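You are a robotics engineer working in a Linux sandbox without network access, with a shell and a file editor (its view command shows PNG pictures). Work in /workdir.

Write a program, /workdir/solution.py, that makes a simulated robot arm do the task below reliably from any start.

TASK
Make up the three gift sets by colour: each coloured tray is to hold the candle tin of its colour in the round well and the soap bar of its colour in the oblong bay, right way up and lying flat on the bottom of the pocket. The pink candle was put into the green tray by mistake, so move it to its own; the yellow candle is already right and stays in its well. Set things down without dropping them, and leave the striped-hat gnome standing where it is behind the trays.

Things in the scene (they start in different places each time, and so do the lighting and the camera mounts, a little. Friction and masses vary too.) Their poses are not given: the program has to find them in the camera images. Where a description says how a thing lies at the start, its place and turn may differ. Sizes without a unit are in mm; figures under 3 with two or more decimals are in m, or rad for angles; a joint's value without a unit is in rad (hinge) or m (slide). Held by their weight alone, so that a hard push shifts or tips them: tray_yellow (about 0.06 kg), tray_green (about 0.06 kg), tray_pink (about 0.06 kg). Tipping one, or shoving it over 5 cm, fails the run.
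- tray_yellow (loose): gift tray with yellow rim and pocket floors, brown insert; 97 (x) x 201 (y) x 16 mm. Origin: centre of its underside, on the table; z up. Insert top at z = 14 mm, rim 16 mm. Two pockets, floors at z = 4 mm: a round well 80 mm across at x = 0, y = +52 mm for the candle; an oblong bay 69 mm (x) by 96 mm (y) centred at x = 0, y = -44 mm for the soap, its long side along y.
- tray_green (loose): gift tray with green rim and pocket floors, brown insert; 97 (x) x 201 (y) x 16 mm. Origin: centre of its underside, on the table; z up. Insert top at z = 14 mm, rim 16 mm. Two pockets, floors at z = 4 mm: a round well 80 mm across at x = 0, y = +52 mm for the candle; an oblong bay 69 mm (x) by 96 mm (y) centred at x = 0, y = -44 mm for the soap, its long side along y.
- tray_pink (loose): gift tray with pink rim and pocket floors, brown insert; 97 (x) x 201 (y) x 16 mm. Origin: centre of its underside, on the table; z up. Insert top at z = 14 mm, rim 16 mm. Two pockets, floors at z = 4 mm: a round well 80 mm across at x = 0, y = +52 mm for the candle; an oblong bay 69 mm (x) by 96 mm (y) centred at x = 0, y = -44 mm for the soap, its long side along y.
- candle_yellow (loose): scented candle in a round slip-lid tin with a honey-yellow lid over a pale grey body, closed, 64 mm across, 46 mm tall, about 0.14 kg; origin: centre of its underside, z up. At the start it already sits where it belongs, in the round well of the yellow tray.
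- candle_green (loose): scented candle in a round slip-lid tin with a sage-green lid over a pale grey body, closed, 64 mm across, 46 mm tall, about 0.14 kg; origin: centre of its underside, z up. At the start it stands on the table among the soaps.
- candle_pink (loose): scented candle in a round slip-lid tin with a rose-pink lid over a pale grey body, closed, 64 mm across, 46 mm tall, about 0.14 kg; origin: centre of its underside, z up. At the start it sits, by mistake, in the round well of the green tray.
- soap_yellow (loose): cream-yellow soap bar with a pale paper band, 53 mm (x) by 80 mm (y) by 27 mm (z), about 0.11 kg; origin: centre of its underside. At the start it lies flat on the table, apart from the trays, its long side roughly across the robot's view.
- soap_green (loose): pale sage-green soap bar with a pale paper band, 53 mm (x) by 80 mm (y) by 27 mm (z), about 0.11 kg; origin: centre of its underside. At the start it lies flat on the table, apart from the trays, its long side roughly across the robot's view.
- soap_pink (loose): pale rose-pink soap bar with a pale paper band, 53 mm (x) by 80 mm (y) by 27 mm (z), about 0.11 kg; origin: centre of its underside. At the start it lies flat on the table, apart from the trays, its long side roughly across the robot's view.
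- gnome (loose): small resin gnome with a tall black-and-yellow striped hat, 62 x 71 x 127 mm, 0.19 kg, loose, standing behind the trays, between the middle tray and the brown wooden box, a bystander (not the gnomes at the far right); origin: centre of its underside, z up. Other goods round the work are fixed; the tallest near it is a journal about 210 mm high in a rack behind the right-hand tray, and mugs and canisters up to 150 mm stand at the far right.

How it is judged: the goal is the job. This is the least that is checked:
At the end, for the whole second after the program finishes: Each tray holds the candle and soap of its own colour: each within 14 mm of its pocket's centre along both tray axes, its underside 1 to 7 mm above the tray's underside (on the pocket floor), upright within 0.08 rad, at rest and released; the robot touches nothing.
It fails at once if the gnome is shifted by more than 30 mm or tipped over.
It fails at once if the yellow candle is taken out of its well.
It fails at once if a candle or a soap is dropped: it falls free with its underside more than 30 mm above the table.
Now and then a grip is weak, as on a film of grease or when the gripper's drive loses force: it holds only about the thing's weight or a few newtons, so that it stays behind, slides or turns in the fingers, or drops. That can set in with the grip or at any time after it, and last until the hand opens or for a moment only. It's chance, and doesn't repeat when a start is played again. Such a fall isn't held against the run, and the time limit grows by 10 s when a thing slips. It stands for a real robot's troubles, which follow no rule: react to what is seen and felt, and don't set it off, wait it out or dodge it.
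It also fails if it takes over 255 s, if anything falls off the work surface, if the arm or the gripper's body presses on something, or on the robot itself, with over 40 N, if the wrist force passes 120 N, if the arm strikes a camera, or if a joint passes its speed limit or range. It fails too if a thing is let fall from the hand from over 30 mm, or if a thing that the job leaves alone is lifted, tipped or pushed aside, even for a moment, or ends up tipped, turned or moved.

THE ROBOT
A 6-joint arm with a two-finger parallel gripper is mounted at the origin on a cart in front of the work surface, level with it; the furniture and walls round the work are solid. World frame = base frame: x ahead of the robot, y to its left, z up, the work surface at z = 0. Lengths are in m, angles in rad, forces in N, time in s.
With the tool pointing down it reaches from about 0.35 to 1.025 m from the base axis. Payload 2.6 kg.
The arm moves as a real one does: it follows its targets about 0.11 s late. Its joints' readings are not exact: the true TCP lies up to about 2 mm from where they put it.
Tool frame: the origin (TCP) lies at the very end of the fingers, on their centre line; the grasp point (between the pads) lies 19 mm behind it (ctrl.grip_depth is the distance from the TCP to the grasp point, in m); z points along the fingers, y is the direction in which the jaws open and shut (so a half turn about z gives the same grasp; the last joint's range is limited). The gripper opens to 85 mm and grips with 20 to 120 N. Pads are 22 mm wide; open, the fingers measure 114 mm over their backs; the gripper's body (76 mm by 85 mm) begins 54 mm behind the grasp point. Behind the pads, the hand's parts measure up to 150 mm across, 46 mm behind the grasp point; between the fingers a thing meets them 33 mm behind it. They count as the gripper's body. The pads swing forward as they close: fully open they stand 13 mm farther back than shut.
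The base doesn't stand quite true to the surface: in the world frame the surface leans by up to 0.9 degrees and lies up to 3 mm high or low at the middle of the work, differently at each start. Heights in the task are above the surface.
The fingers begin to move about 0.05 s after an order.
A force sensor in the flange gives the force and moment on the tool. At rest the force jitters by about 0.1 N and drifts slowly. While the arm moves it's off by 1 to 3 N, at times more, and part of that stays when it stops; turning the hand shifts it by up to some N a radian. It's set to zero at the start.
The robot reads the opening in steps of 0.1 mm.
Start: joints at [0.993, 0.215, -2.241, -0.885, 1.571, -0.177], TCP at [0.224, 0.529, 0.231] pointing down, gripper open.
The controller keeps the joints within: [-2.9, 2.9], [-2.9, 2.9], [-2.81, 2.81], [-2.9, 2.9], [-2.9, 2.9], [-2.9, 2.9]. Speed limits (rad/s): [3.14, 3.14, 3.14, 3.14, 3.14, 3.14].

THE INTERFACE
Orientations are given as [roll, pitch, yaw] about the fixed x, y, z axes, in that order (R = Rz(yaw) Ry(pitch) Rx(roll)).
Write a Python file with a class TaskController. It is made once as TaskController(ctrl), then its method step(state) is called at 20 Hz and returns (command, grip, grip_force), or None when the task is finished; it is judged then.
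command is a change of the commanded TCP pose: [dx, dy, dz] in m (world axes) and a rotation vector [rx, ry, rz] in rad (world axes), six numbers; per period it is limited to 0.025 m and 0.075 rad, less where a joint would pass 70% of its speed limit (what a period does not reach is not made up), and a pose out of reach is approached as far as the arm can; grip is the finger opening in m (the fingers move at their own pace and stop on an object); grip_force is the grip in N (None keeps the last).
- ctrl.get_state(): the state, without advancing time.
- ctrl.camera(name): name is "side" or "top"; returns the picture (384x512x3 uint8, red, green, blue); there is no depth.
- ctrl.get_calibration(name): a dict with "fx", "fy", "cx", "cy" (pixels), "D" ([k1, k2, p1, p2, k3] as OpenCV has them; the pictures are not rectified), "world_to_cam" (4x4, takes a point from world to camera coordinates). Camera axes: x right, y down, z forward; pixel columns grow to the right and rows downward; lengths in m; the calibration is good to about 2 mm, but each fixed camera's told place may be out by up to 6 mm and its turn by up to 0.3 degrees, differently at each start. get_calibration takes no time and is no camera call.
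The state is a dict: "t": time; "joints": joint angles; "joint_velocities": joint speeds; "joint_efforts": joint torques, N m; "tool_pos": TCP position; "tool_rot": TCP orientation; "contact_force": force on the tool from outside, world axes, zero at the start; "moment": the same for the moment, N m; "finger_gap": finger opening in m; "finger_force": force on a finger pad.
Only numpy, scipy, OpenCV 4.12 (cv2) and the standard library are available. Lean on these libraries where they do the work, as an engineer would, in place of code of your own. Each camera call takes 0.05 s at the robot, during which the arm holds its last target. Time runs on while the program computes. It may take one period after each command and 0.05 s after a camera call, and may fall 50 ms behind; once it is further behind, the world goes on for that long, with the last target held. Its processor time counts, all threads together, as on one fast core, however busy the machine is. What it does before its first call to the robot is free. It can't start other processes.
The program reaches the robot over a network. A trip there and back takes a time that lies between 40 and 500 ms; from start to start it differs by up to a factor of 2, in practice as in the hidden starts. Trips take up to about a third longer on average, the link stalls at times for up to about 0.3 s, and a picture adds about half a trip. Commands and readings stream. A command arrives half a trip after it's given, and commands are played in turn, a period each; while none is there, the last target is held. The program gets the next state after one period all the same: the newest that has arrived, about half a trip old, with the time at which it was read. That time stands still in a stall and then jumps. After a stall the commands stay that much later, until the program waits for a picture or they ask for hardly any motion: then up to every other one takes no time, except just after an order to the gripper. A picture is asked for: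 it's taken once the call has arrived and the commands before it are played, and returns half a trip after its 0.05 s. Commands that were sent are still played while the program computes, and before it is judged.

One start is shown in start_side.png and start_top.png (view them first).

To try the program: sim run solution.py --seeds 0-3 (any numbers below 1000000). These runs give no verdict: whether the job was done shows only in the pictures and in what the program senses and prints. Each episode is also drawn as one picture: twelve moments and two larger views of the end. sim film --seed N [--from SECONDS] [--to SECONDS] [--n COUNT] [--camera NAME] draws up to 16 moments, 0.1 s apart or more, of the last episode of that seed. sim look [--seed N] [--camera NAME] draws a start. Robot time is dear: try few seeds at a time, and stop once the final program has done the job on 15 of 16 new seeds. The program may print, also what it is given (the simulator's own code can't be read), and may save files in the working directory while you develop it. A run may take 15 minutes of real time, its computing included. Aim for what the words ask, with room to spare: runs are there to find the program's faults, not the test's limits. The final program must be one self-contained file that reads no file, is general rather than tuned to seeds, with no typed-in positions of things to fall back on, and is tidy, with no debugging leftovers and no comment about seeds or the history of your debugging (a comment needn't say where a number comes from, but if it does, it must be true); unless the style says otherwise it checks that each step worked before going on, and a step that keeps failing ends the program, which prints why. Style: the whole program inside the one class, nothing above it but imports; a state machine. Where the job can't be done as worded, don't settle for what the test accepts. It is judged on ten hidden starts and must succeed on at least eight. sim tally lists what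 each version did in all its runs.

View /workdir/start_side.png

View /workdir/start_top.png

```bash
cd /workdir; ls -la; sim --help; sim run --help; sim look --help; sim film --help; nproc; python3 -c "import cv2,scipy,numpy;print(cv2.__version__,scipy.__version__,numpy.__version__)"
```

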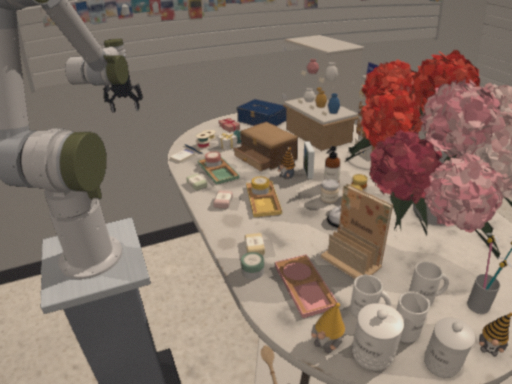

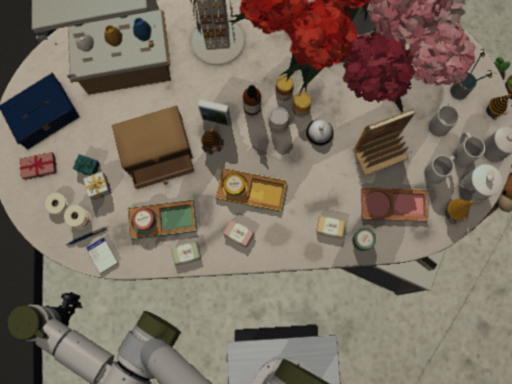

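```text
total 584
drwxr-xr-x  3 agent agent   4096 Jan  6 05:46 .
drwxr-xr-x 23 root  root    4096 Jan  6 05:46 ..
drwxr-xr-x  2 agent agent   4096 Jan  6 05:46 pics
-rw-r--r--  1 agent agent 286543 Jan  1  1970 start_side.png
-rw-r--r--  1 agent agent 295170 Jan  1  1970 start_top.png
usage: sim [-h] {run,look,film,tally} ...

positional arguments:
  {run,look,film,tally}

options:
  -h, --help            show this help message and exit
usage: sim run [-h] [--seeds SEEDS] [--film] program

positional arguments:
  program

options:
  -h, --help     show this help message and exit
  --seeds SEEDS
  --film
usage: sim look [-h] [--seed SEED] [--camera CAMERA]

options:
  -h, --help       show this help message and exit
  --seed SEED
  --camera CAMERA
usage: sim film [-h] [--seed SEED] [--from START] [--to STOP] [--n N]
                [--camera CAMERA]

options:
  -h, --help       show this help message and exit
  --seed SEED
  --from START
  --to STOP
  --n N
  --camera CAMERA
4
4.12.0 1.16.1 2.3.5
```

```bash
cd /workdir; mkdir -p data; cat > probe.py <<'E'
import numpy as np, cv2, pickle, time, os
class TaskController:
    def __init__(s, ctrl):
        s.c=ctrl; s.n=0
        s.cal={n:ctrl.get_calibration(n) for n in('top','side')}
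    def step(s, st):
        if s.n==0:
            d={'cal':s.cal,'st':st}
            for n in('top','side'):
                d[n]=[]
                for i in range(3):
                    d[n].append(s.c.camera(n)); print(s.c.get_state()['t'])
            k=len(os.listdir('data'))
            pickle.dump(d,open('data/%d.pk'%k,'wb'))
            print(k,st,s.cal,s.c.grip_depth,[a for a in dir(s.c) if a[0]!='_'])
        s.n+=1
        return None
E
sim run probe.py --seeds 0-0; ls data pics; sim look --seed 1; sim tally
```

```text
seed 0: ran (4.8 s)
  peaks (forces smoothed over 0.04 s; joint_speed as a share of its limit): {'wrist_N': 0.06, 'joint_speed': 0.0}
  printed:
    0.3917
    1.0083
    1.55
    2.15
    2.7167
    3.3167
    0 {'t': 0.0, 'joints': array([ 0.99253447,  0.21502416, -2.24665124, -0.88060024,  1.57083296,
           -0.1775174 ]), 'joint_velocities': array([ 7.76246944e-04, -2.78221550e-04, -1.99540390e-03,  7.61991877e-04,
           -8.54795982e-04, -1.90442857e-05]), 'joint_efforts': array([-2.52408287e-01, -5.70984070e+01,  2.16561023e+01, -6.56166725e+00,
           -1.73100469e-02,  2.55372694e-02]), 'tool_pos': array([0.22205095, 0.52600341, 0.22755655]), 'tool_rot': array([-3.13974143,  0.01011083,  1.17006104]), 'contact_force': array([0., 0., 0.]), 'moment': array([-2.94395146e-05, -4.14223376e-04,  2.50568028e-04]), 'finger_force': 0.0, 'finger_gap': 0.08534599999999999} {'top': {'fx': 519.1943305706943, 'fy': 519.1943305706943, 'cx': 263.5327801658432, 'cy': 186.58535248394918, 'D': array([-0.15620556,  0.        ,  0.        ,  0.        ,  0.        ]), 'world_to_cam': array([[-3.25278746e-02, -9.99446153e-01, -7.02321583e-03,
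             4.99330895e-02],
           [-9.70925854e-01,  3.32654864e-02, -2.37057784e-01,
             5.70411697e-01],
           [ 2.37160121e-01, -8.91964027e-04, -9.71470165e-01,
             1.43672056e+00],
           [ 0.00000000e+00,  0.00000000e+00,  0.00000000e+00,
             1.00000000e+00]])}, 'side': {'fx': 401.2160142606509, 'fy': 401.2160142606509, 'cx': 260.6188947351745, 'cy': 195.01949196707344, 'D': array([-0.14039473,  0.        ,  0.        ,  0.        ,  0.        ]), 'world_to_cam': array([[ 0.91261296, -0.40810463, -0.02425284, -0.50831373],
           [-0.23501524, -0.47515535, -0.84793587,  0.1695096 ],
           [ 0.33452268,  0.77953705, -0.52954373,  1.14039366],
           [ 0.        ,  0.        ,  0.        ,  1.        ]])}} 0.0187 ['IKError', 'camera', 'get_calibration', 'get_state', 'grip_depth']
1 run
data:
0.pk

pics:
picture: /workdir/pics/look_1.png
version 1, probe.py: 1 runs, on seeds 0; peak wrist force 0 N, highest fall 0 mm, largest shift of a thing to be left alone 0 mm
The program as it stands hasn't run.
```

```bash
cd /workdir; for s in 2 3 4 5; do sim look --seed $s; done; sim look --seed 1 --camera top; ls pics; python3 -c "
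import cv2,glob,pickle
for f in glob.glob('pics/*'): print(f,cv2.imread(f).shape)
d=pickle.load(open('data/0.pk','rb'))
import numpy as np
for n in ('top','side'):
  T=d['cal'][n]['world_to_cam'];print(np.linalg.inv(T)[:3,3])
  a=np.array(d[n]).astype(float);print((a[0]-a[1]).std())
im=d['top'][0][150:290,100:450,::-1];cv2.imwrite('t.png',cv2.resize(im,None,fx=4.5,fy=4.5,interpolation=cv2.INTER_CUBIC))
im=d['side'][0][130:330,160:360,::-1];cv2.imwrite('s.png',cv2.resize(im,None,fx=5,fy=5,interpolation=cv2.INTER_CUBIC))
"
```

View /workdir/t.png

View /workdir/s.png

```text
picture: /workdir/pics/look_2.png
picture: /workdir/pics/look_3.png
picture: /workdir/pics/look_4.png
picture: /workdir/pics/look_5.png
picture: /workdir/pics/look_6.png
look_1.png
look_2.png
look_3.png
look_4.png
look_5.png
look_6.png
pics/look_5.png (384, 512, 3)
pics/look_4.png (384, 512, 3)
pics/look_3.png (384, 512, 3)
pics/look_6.png (384, 512, 3)
pics/look_1.png (384, 512, 3)
pics/look_2.png (384, 512, 3)
[0.21471886 0.03221191 1.53130239]
1.6241251074562493
[ 0.12224349 -1.0158809   0.73529354]
1.7780646577847812
```

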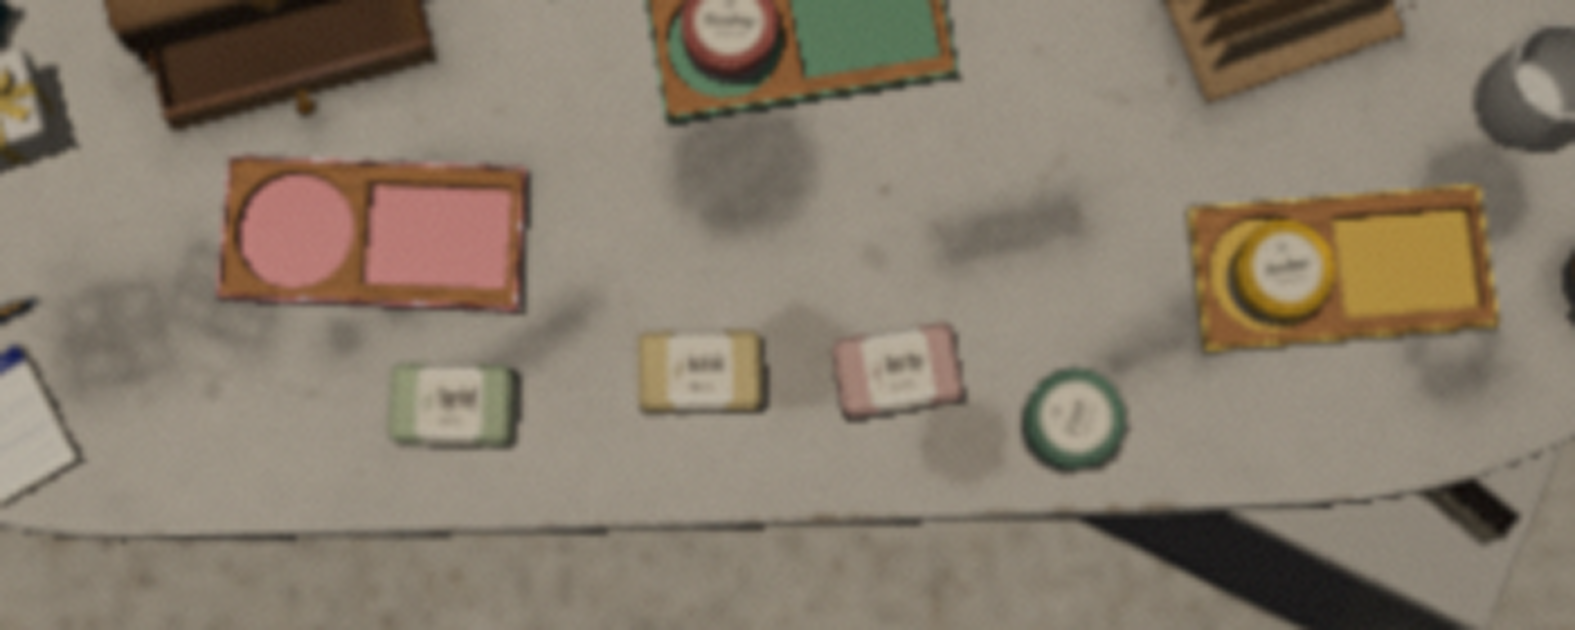

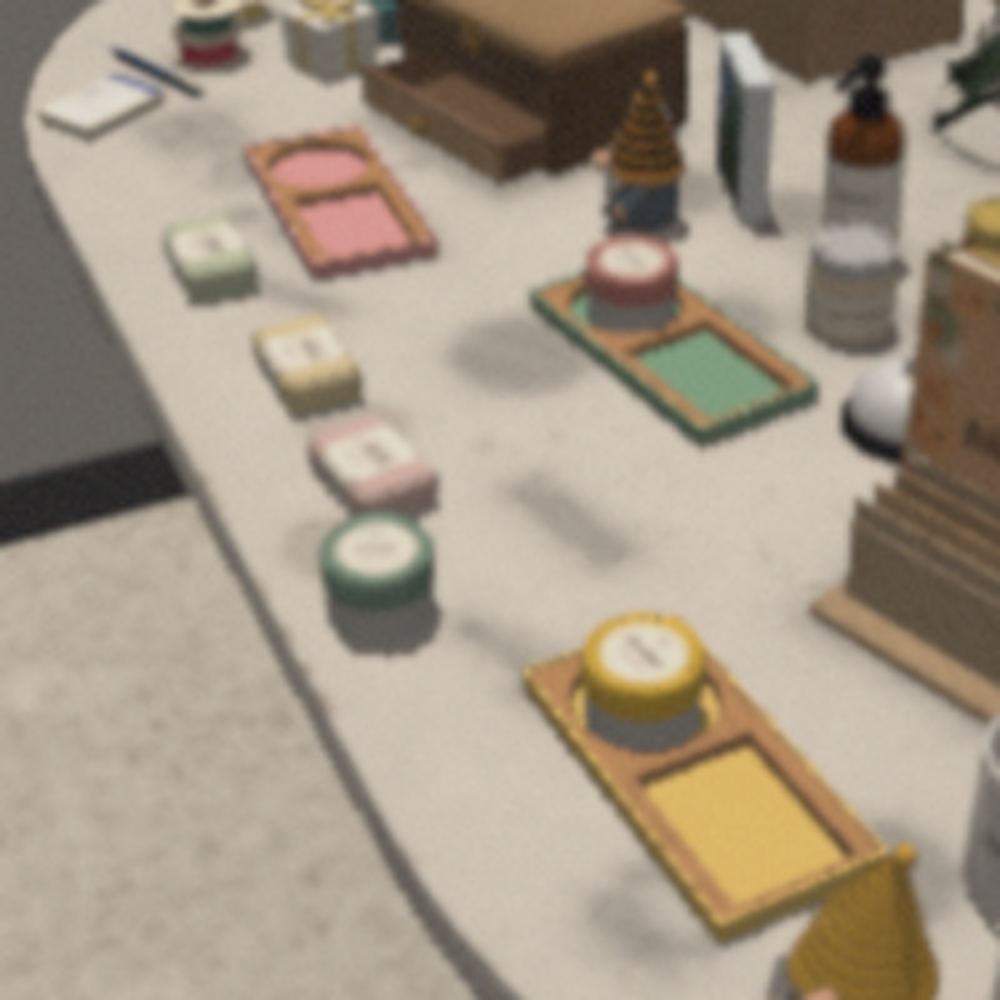

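```bash
cd /workdir; mkdir -p looks; for s in $(seq 1 24); do for c in top side; do f=$(sim look --seed $s --camera $c | sed 's/picture: //'); mv $f looks/${c}_$s.png; done; done; python3 -c "
import cv2,numpy as np
for k in range(2):
  ims=[cv2.resize(cv2.imread('looks/top_%d.png'%s)[90:320,40:500],None,fx=1.4,fy=1.4,interpolation=cv2.INTER_CUBIC) for s in range(1+12*k,13+12*k)]
  cv2.imwrite('m%d.png'%k,np.vstack([np.hstack(ims[i:i+3]) for i in range(0,12,3)]))
ims=[cv2.resize(cv2.imread('looks/side_%d.png'%s)[100:384,120:420],None,fx=1.5,fy=1.5,interpolation=cv2.INTER_CUBIC) for s in range(1,13)]
cv2.imwrite('m2.png',np.vstack([np.hstack(ims[i:i+4]) for i in range(0,12,4)]))
"
```

View /workdir/m0.png

View /workdir/m1.png

View /workdir/m2.png

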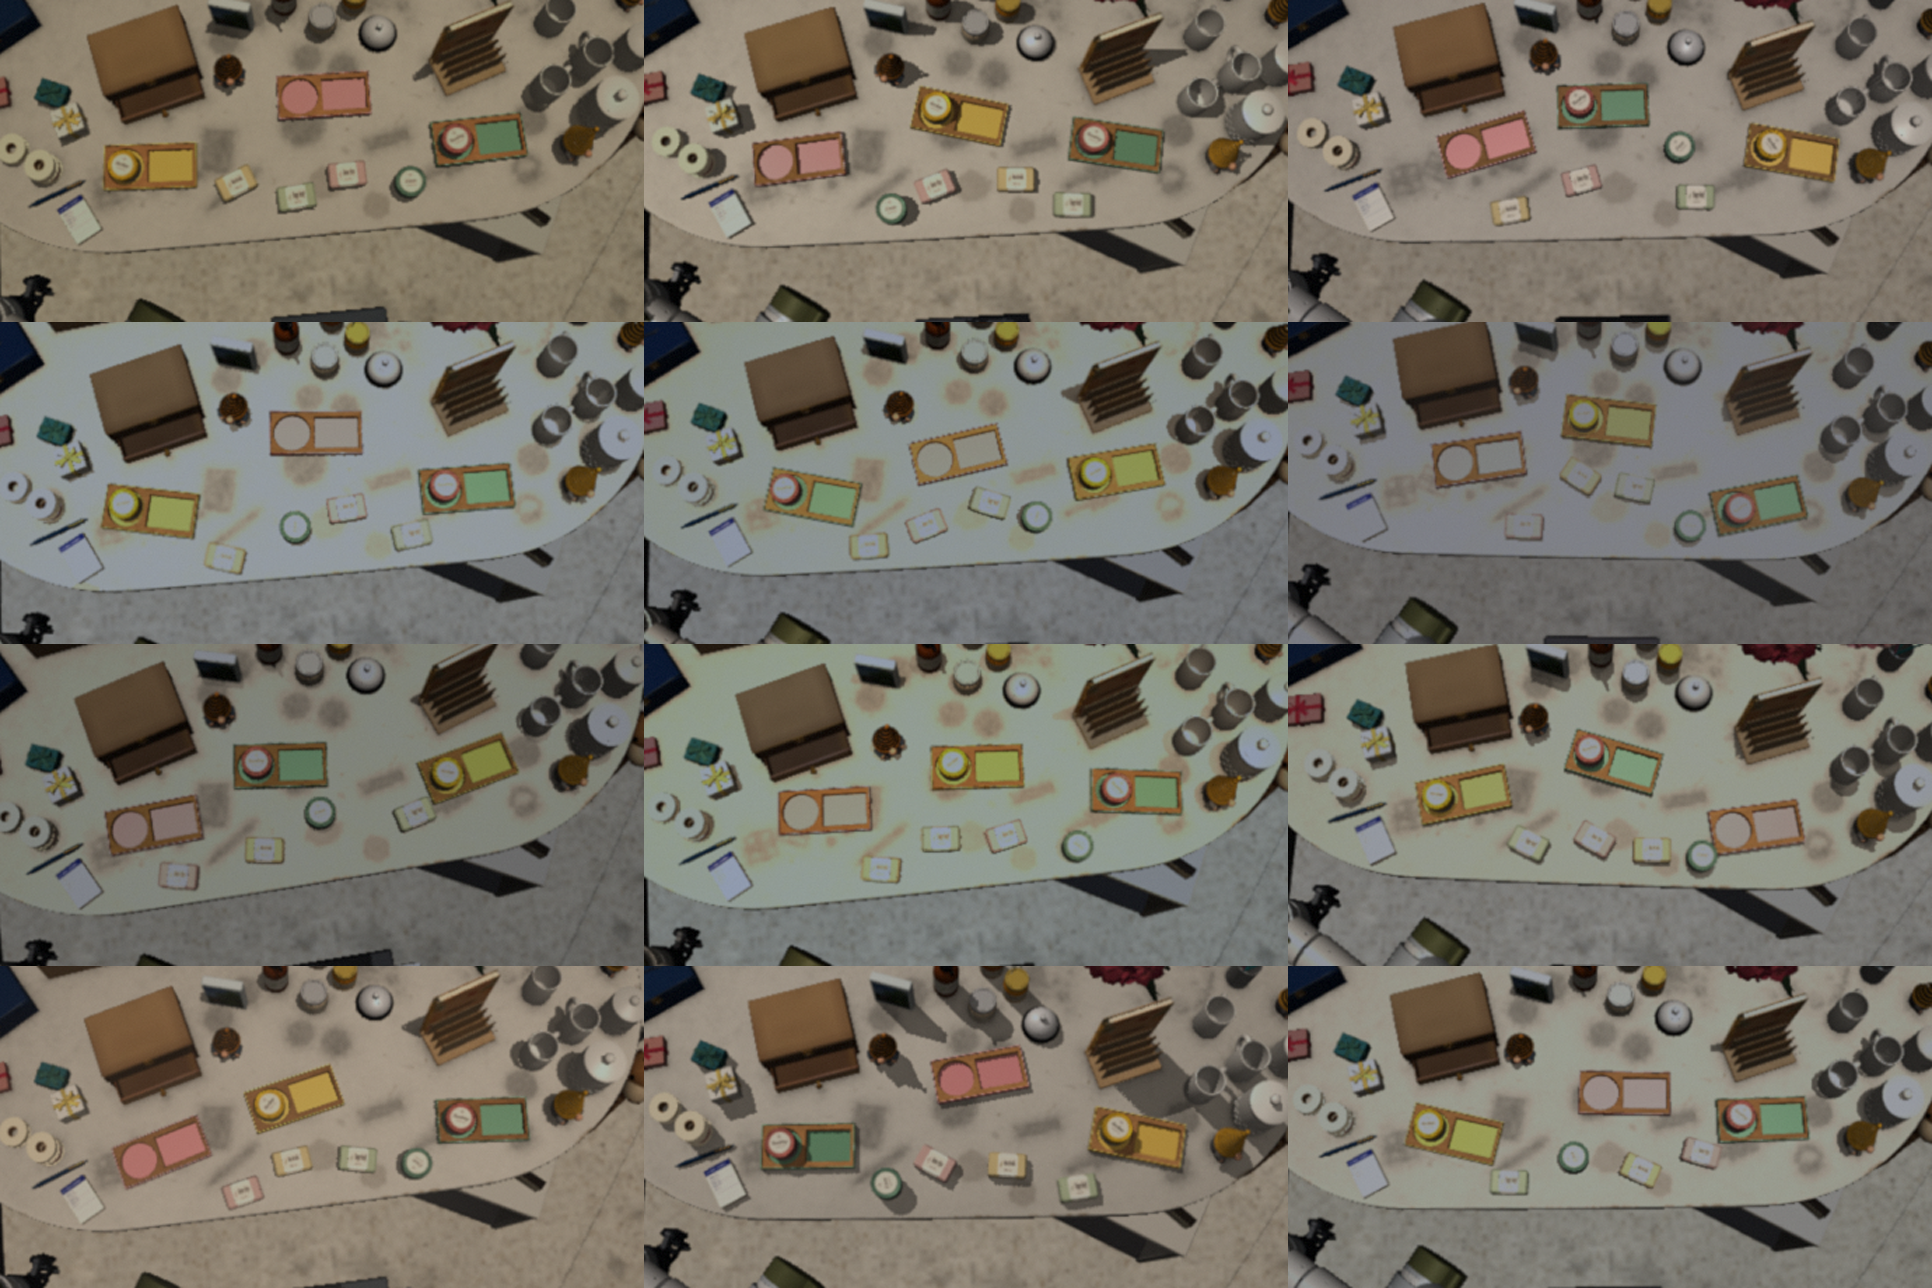

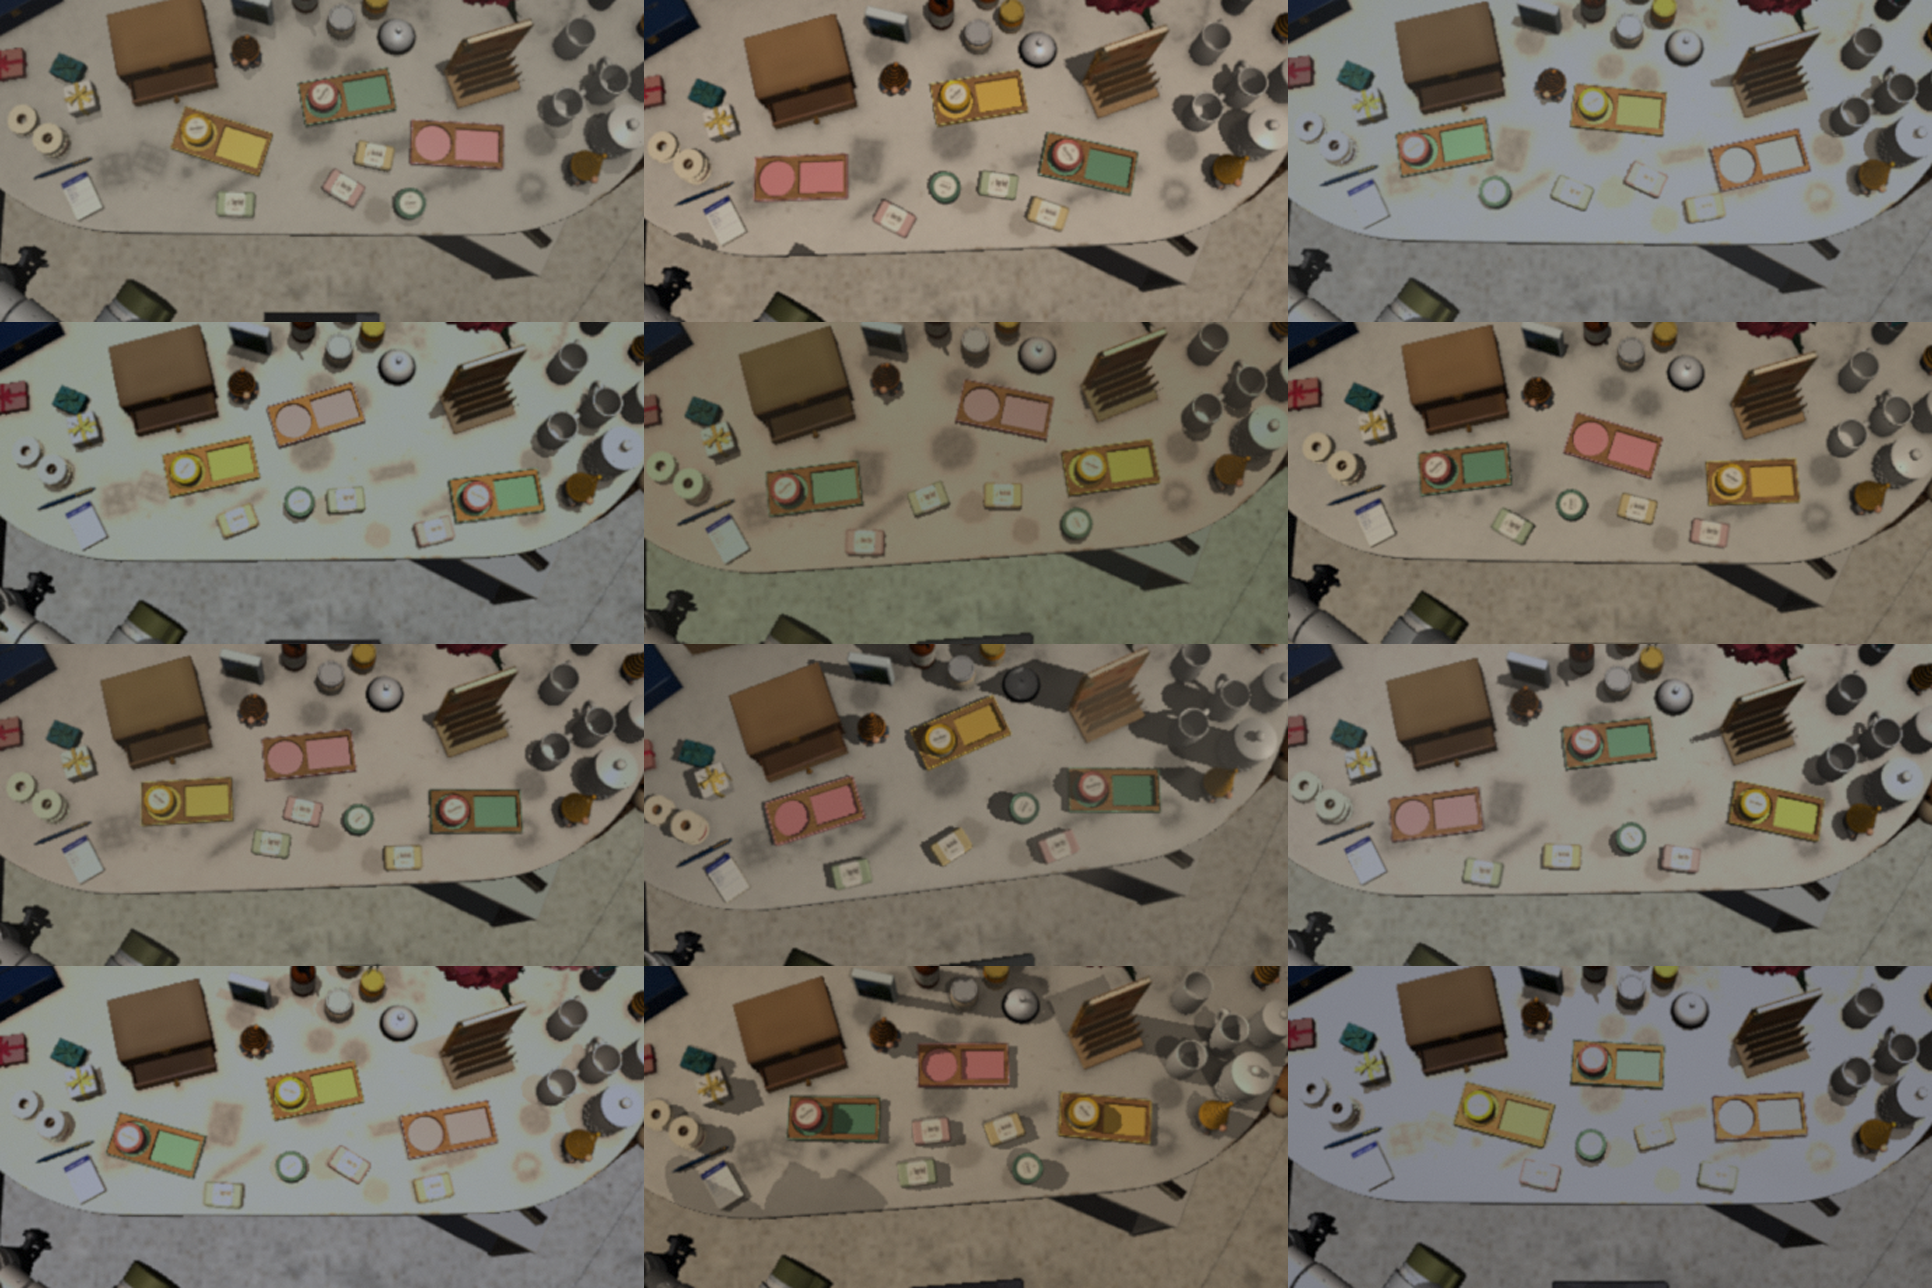

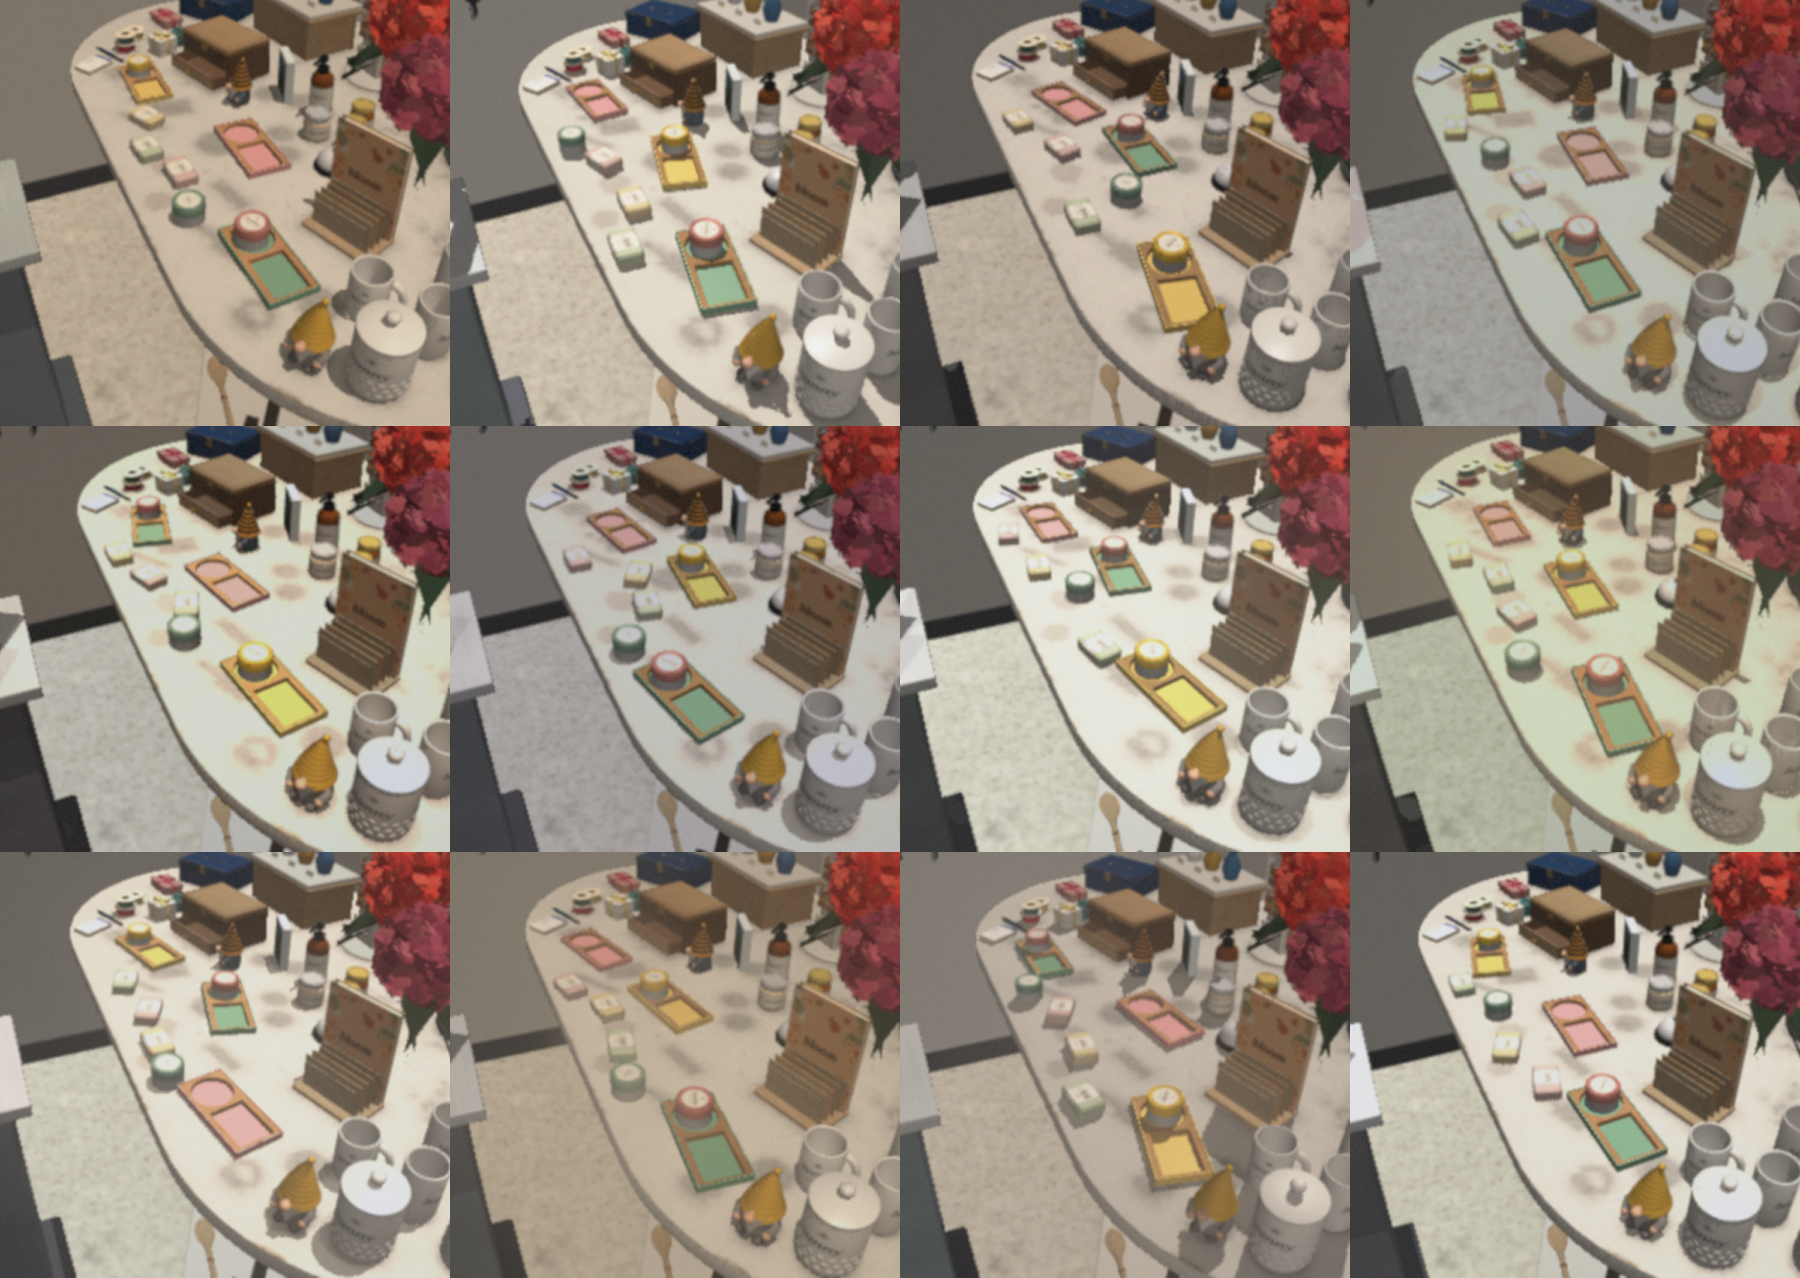

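```bash
cd /workdir; python3 -c "
import cv2,numpy as np
ims=[cv2.resize(cv2.imread('looks/top_%d.png'%s)[140:275,110:440],None,fx=3,fy=3,interpolation=cv2.INTER_CUBIC) for s in (6,15,24,4,20,23)]
cv2.imwrite('m0.png',np.clip(1.4*np.vstack([np.hstack(ims[i:i+2]) for i in range(0,6,2)]),0,255))
ims=[cv2.resize(cv2.imread('looks/side_%d.png'%s)[135:320,160:330],None,fx=3.6,fy=3.6,interpolation=cv2.INTER_CUBIC) for s in (6,15,24,4,20,23)]
cv2.imwrite('m2.png',np.vstack([np.hstack(ims[i:i+3]) for i in range(0,6,3)]))
"
```

View /workdir/m0.png

View /workdir/m2.png

```text
[ WARN:0@0.266] global loadsave.cpp:1063 imwrite_ Unsupported depth image for selected encoder is fallbacked to CV_8U.
```

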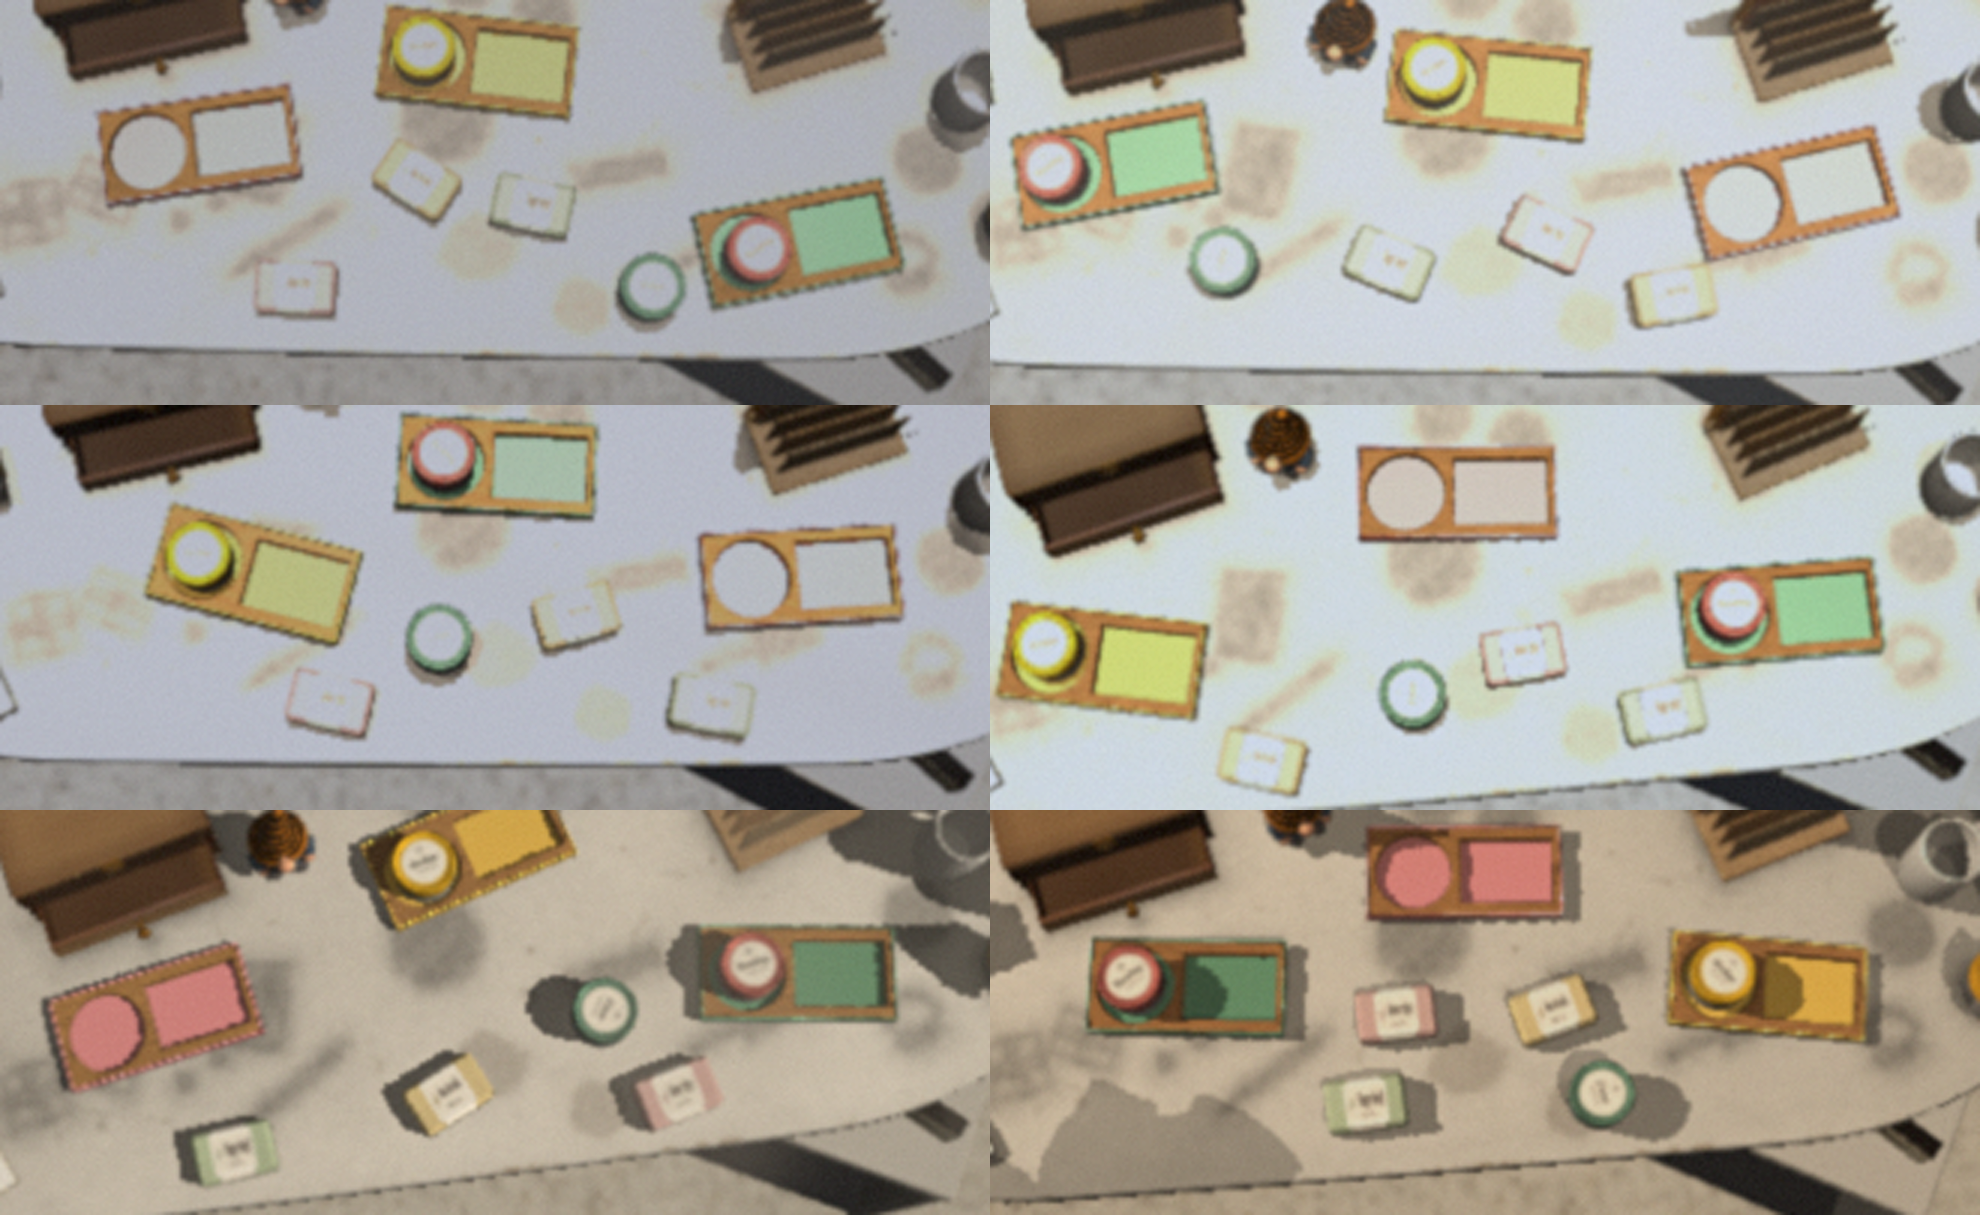

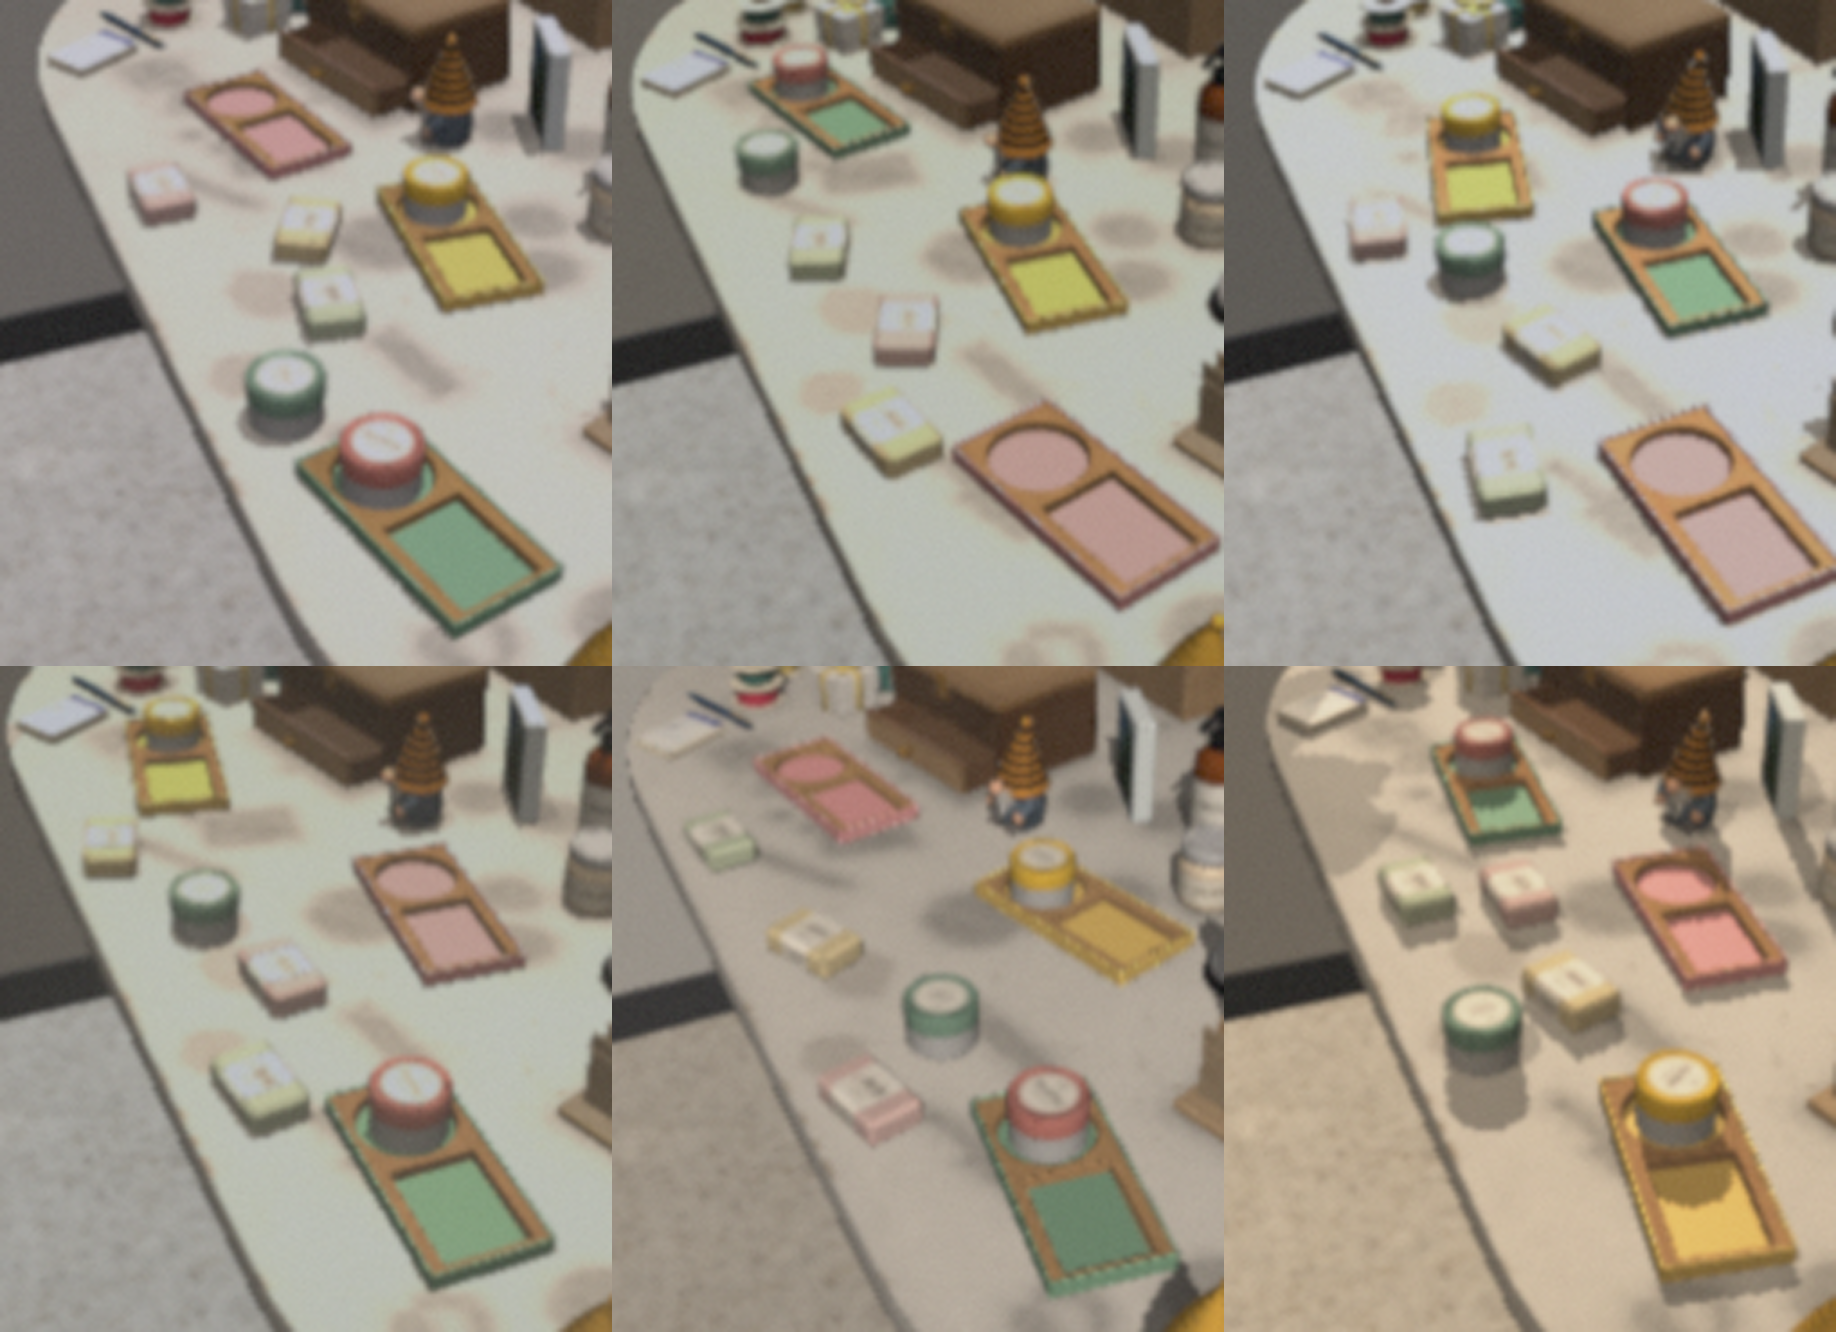

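```bash
cd /workdir; cat > util.py <<'E'
import numpy as np,cv2,pickle
def proj(cal,P):
    T=cal['world_to_cam'];Q=P@T[:3,:3].T+T[:3,3];u=Q[...,:2]/Q[...,2:]
    u=u*(1+cal['D'][0]*(u**2).sum(-1,keepdims=True))
    return u*[cal['fx'],cal['fy']]+[cal['cx'],cal['cy']]
def rect(im,cal,z,x=(1.0,.35),y=(.65,-.65),r=.001):
    X,Y=np.meshgrid(np.arange(x[0],x[1],-r),np.arange(y[0],y[1],-r),indexing='ij')
    m=proj(cal,np.dstack([X,Y,X*0+z])).astype('f4')
    return cv2.remap(im,m,None,cv2.INTER_CUBIC)
E
python3 -c "
from util import *
d=pickle.load(open('data/0.pk','rb'))
o=[]
for n in ('top','side'):
  r=rect(d[n][0][...,::-1].copy(),d['cal'][n],0.0)
  for i in range(0,650,100): cv2.line(r,(0,i),(1300,i),(255,0,0)); cv2.putText(r,'%.1f'%(1-i/1000),(0,i+14),0,.5,(255,255,255))
  for i in range(50,1300,100): cv2.line(r,(i,0),(i,650),(255,0,0)); cv2.putText(r,'%.1f'%(.65-i/1000),(i,640),0,.5,(255,255,255))
  o.append(r)
cv2.imwrite('t.png',np.vstack(o))
"
```

View /workdir/t.png

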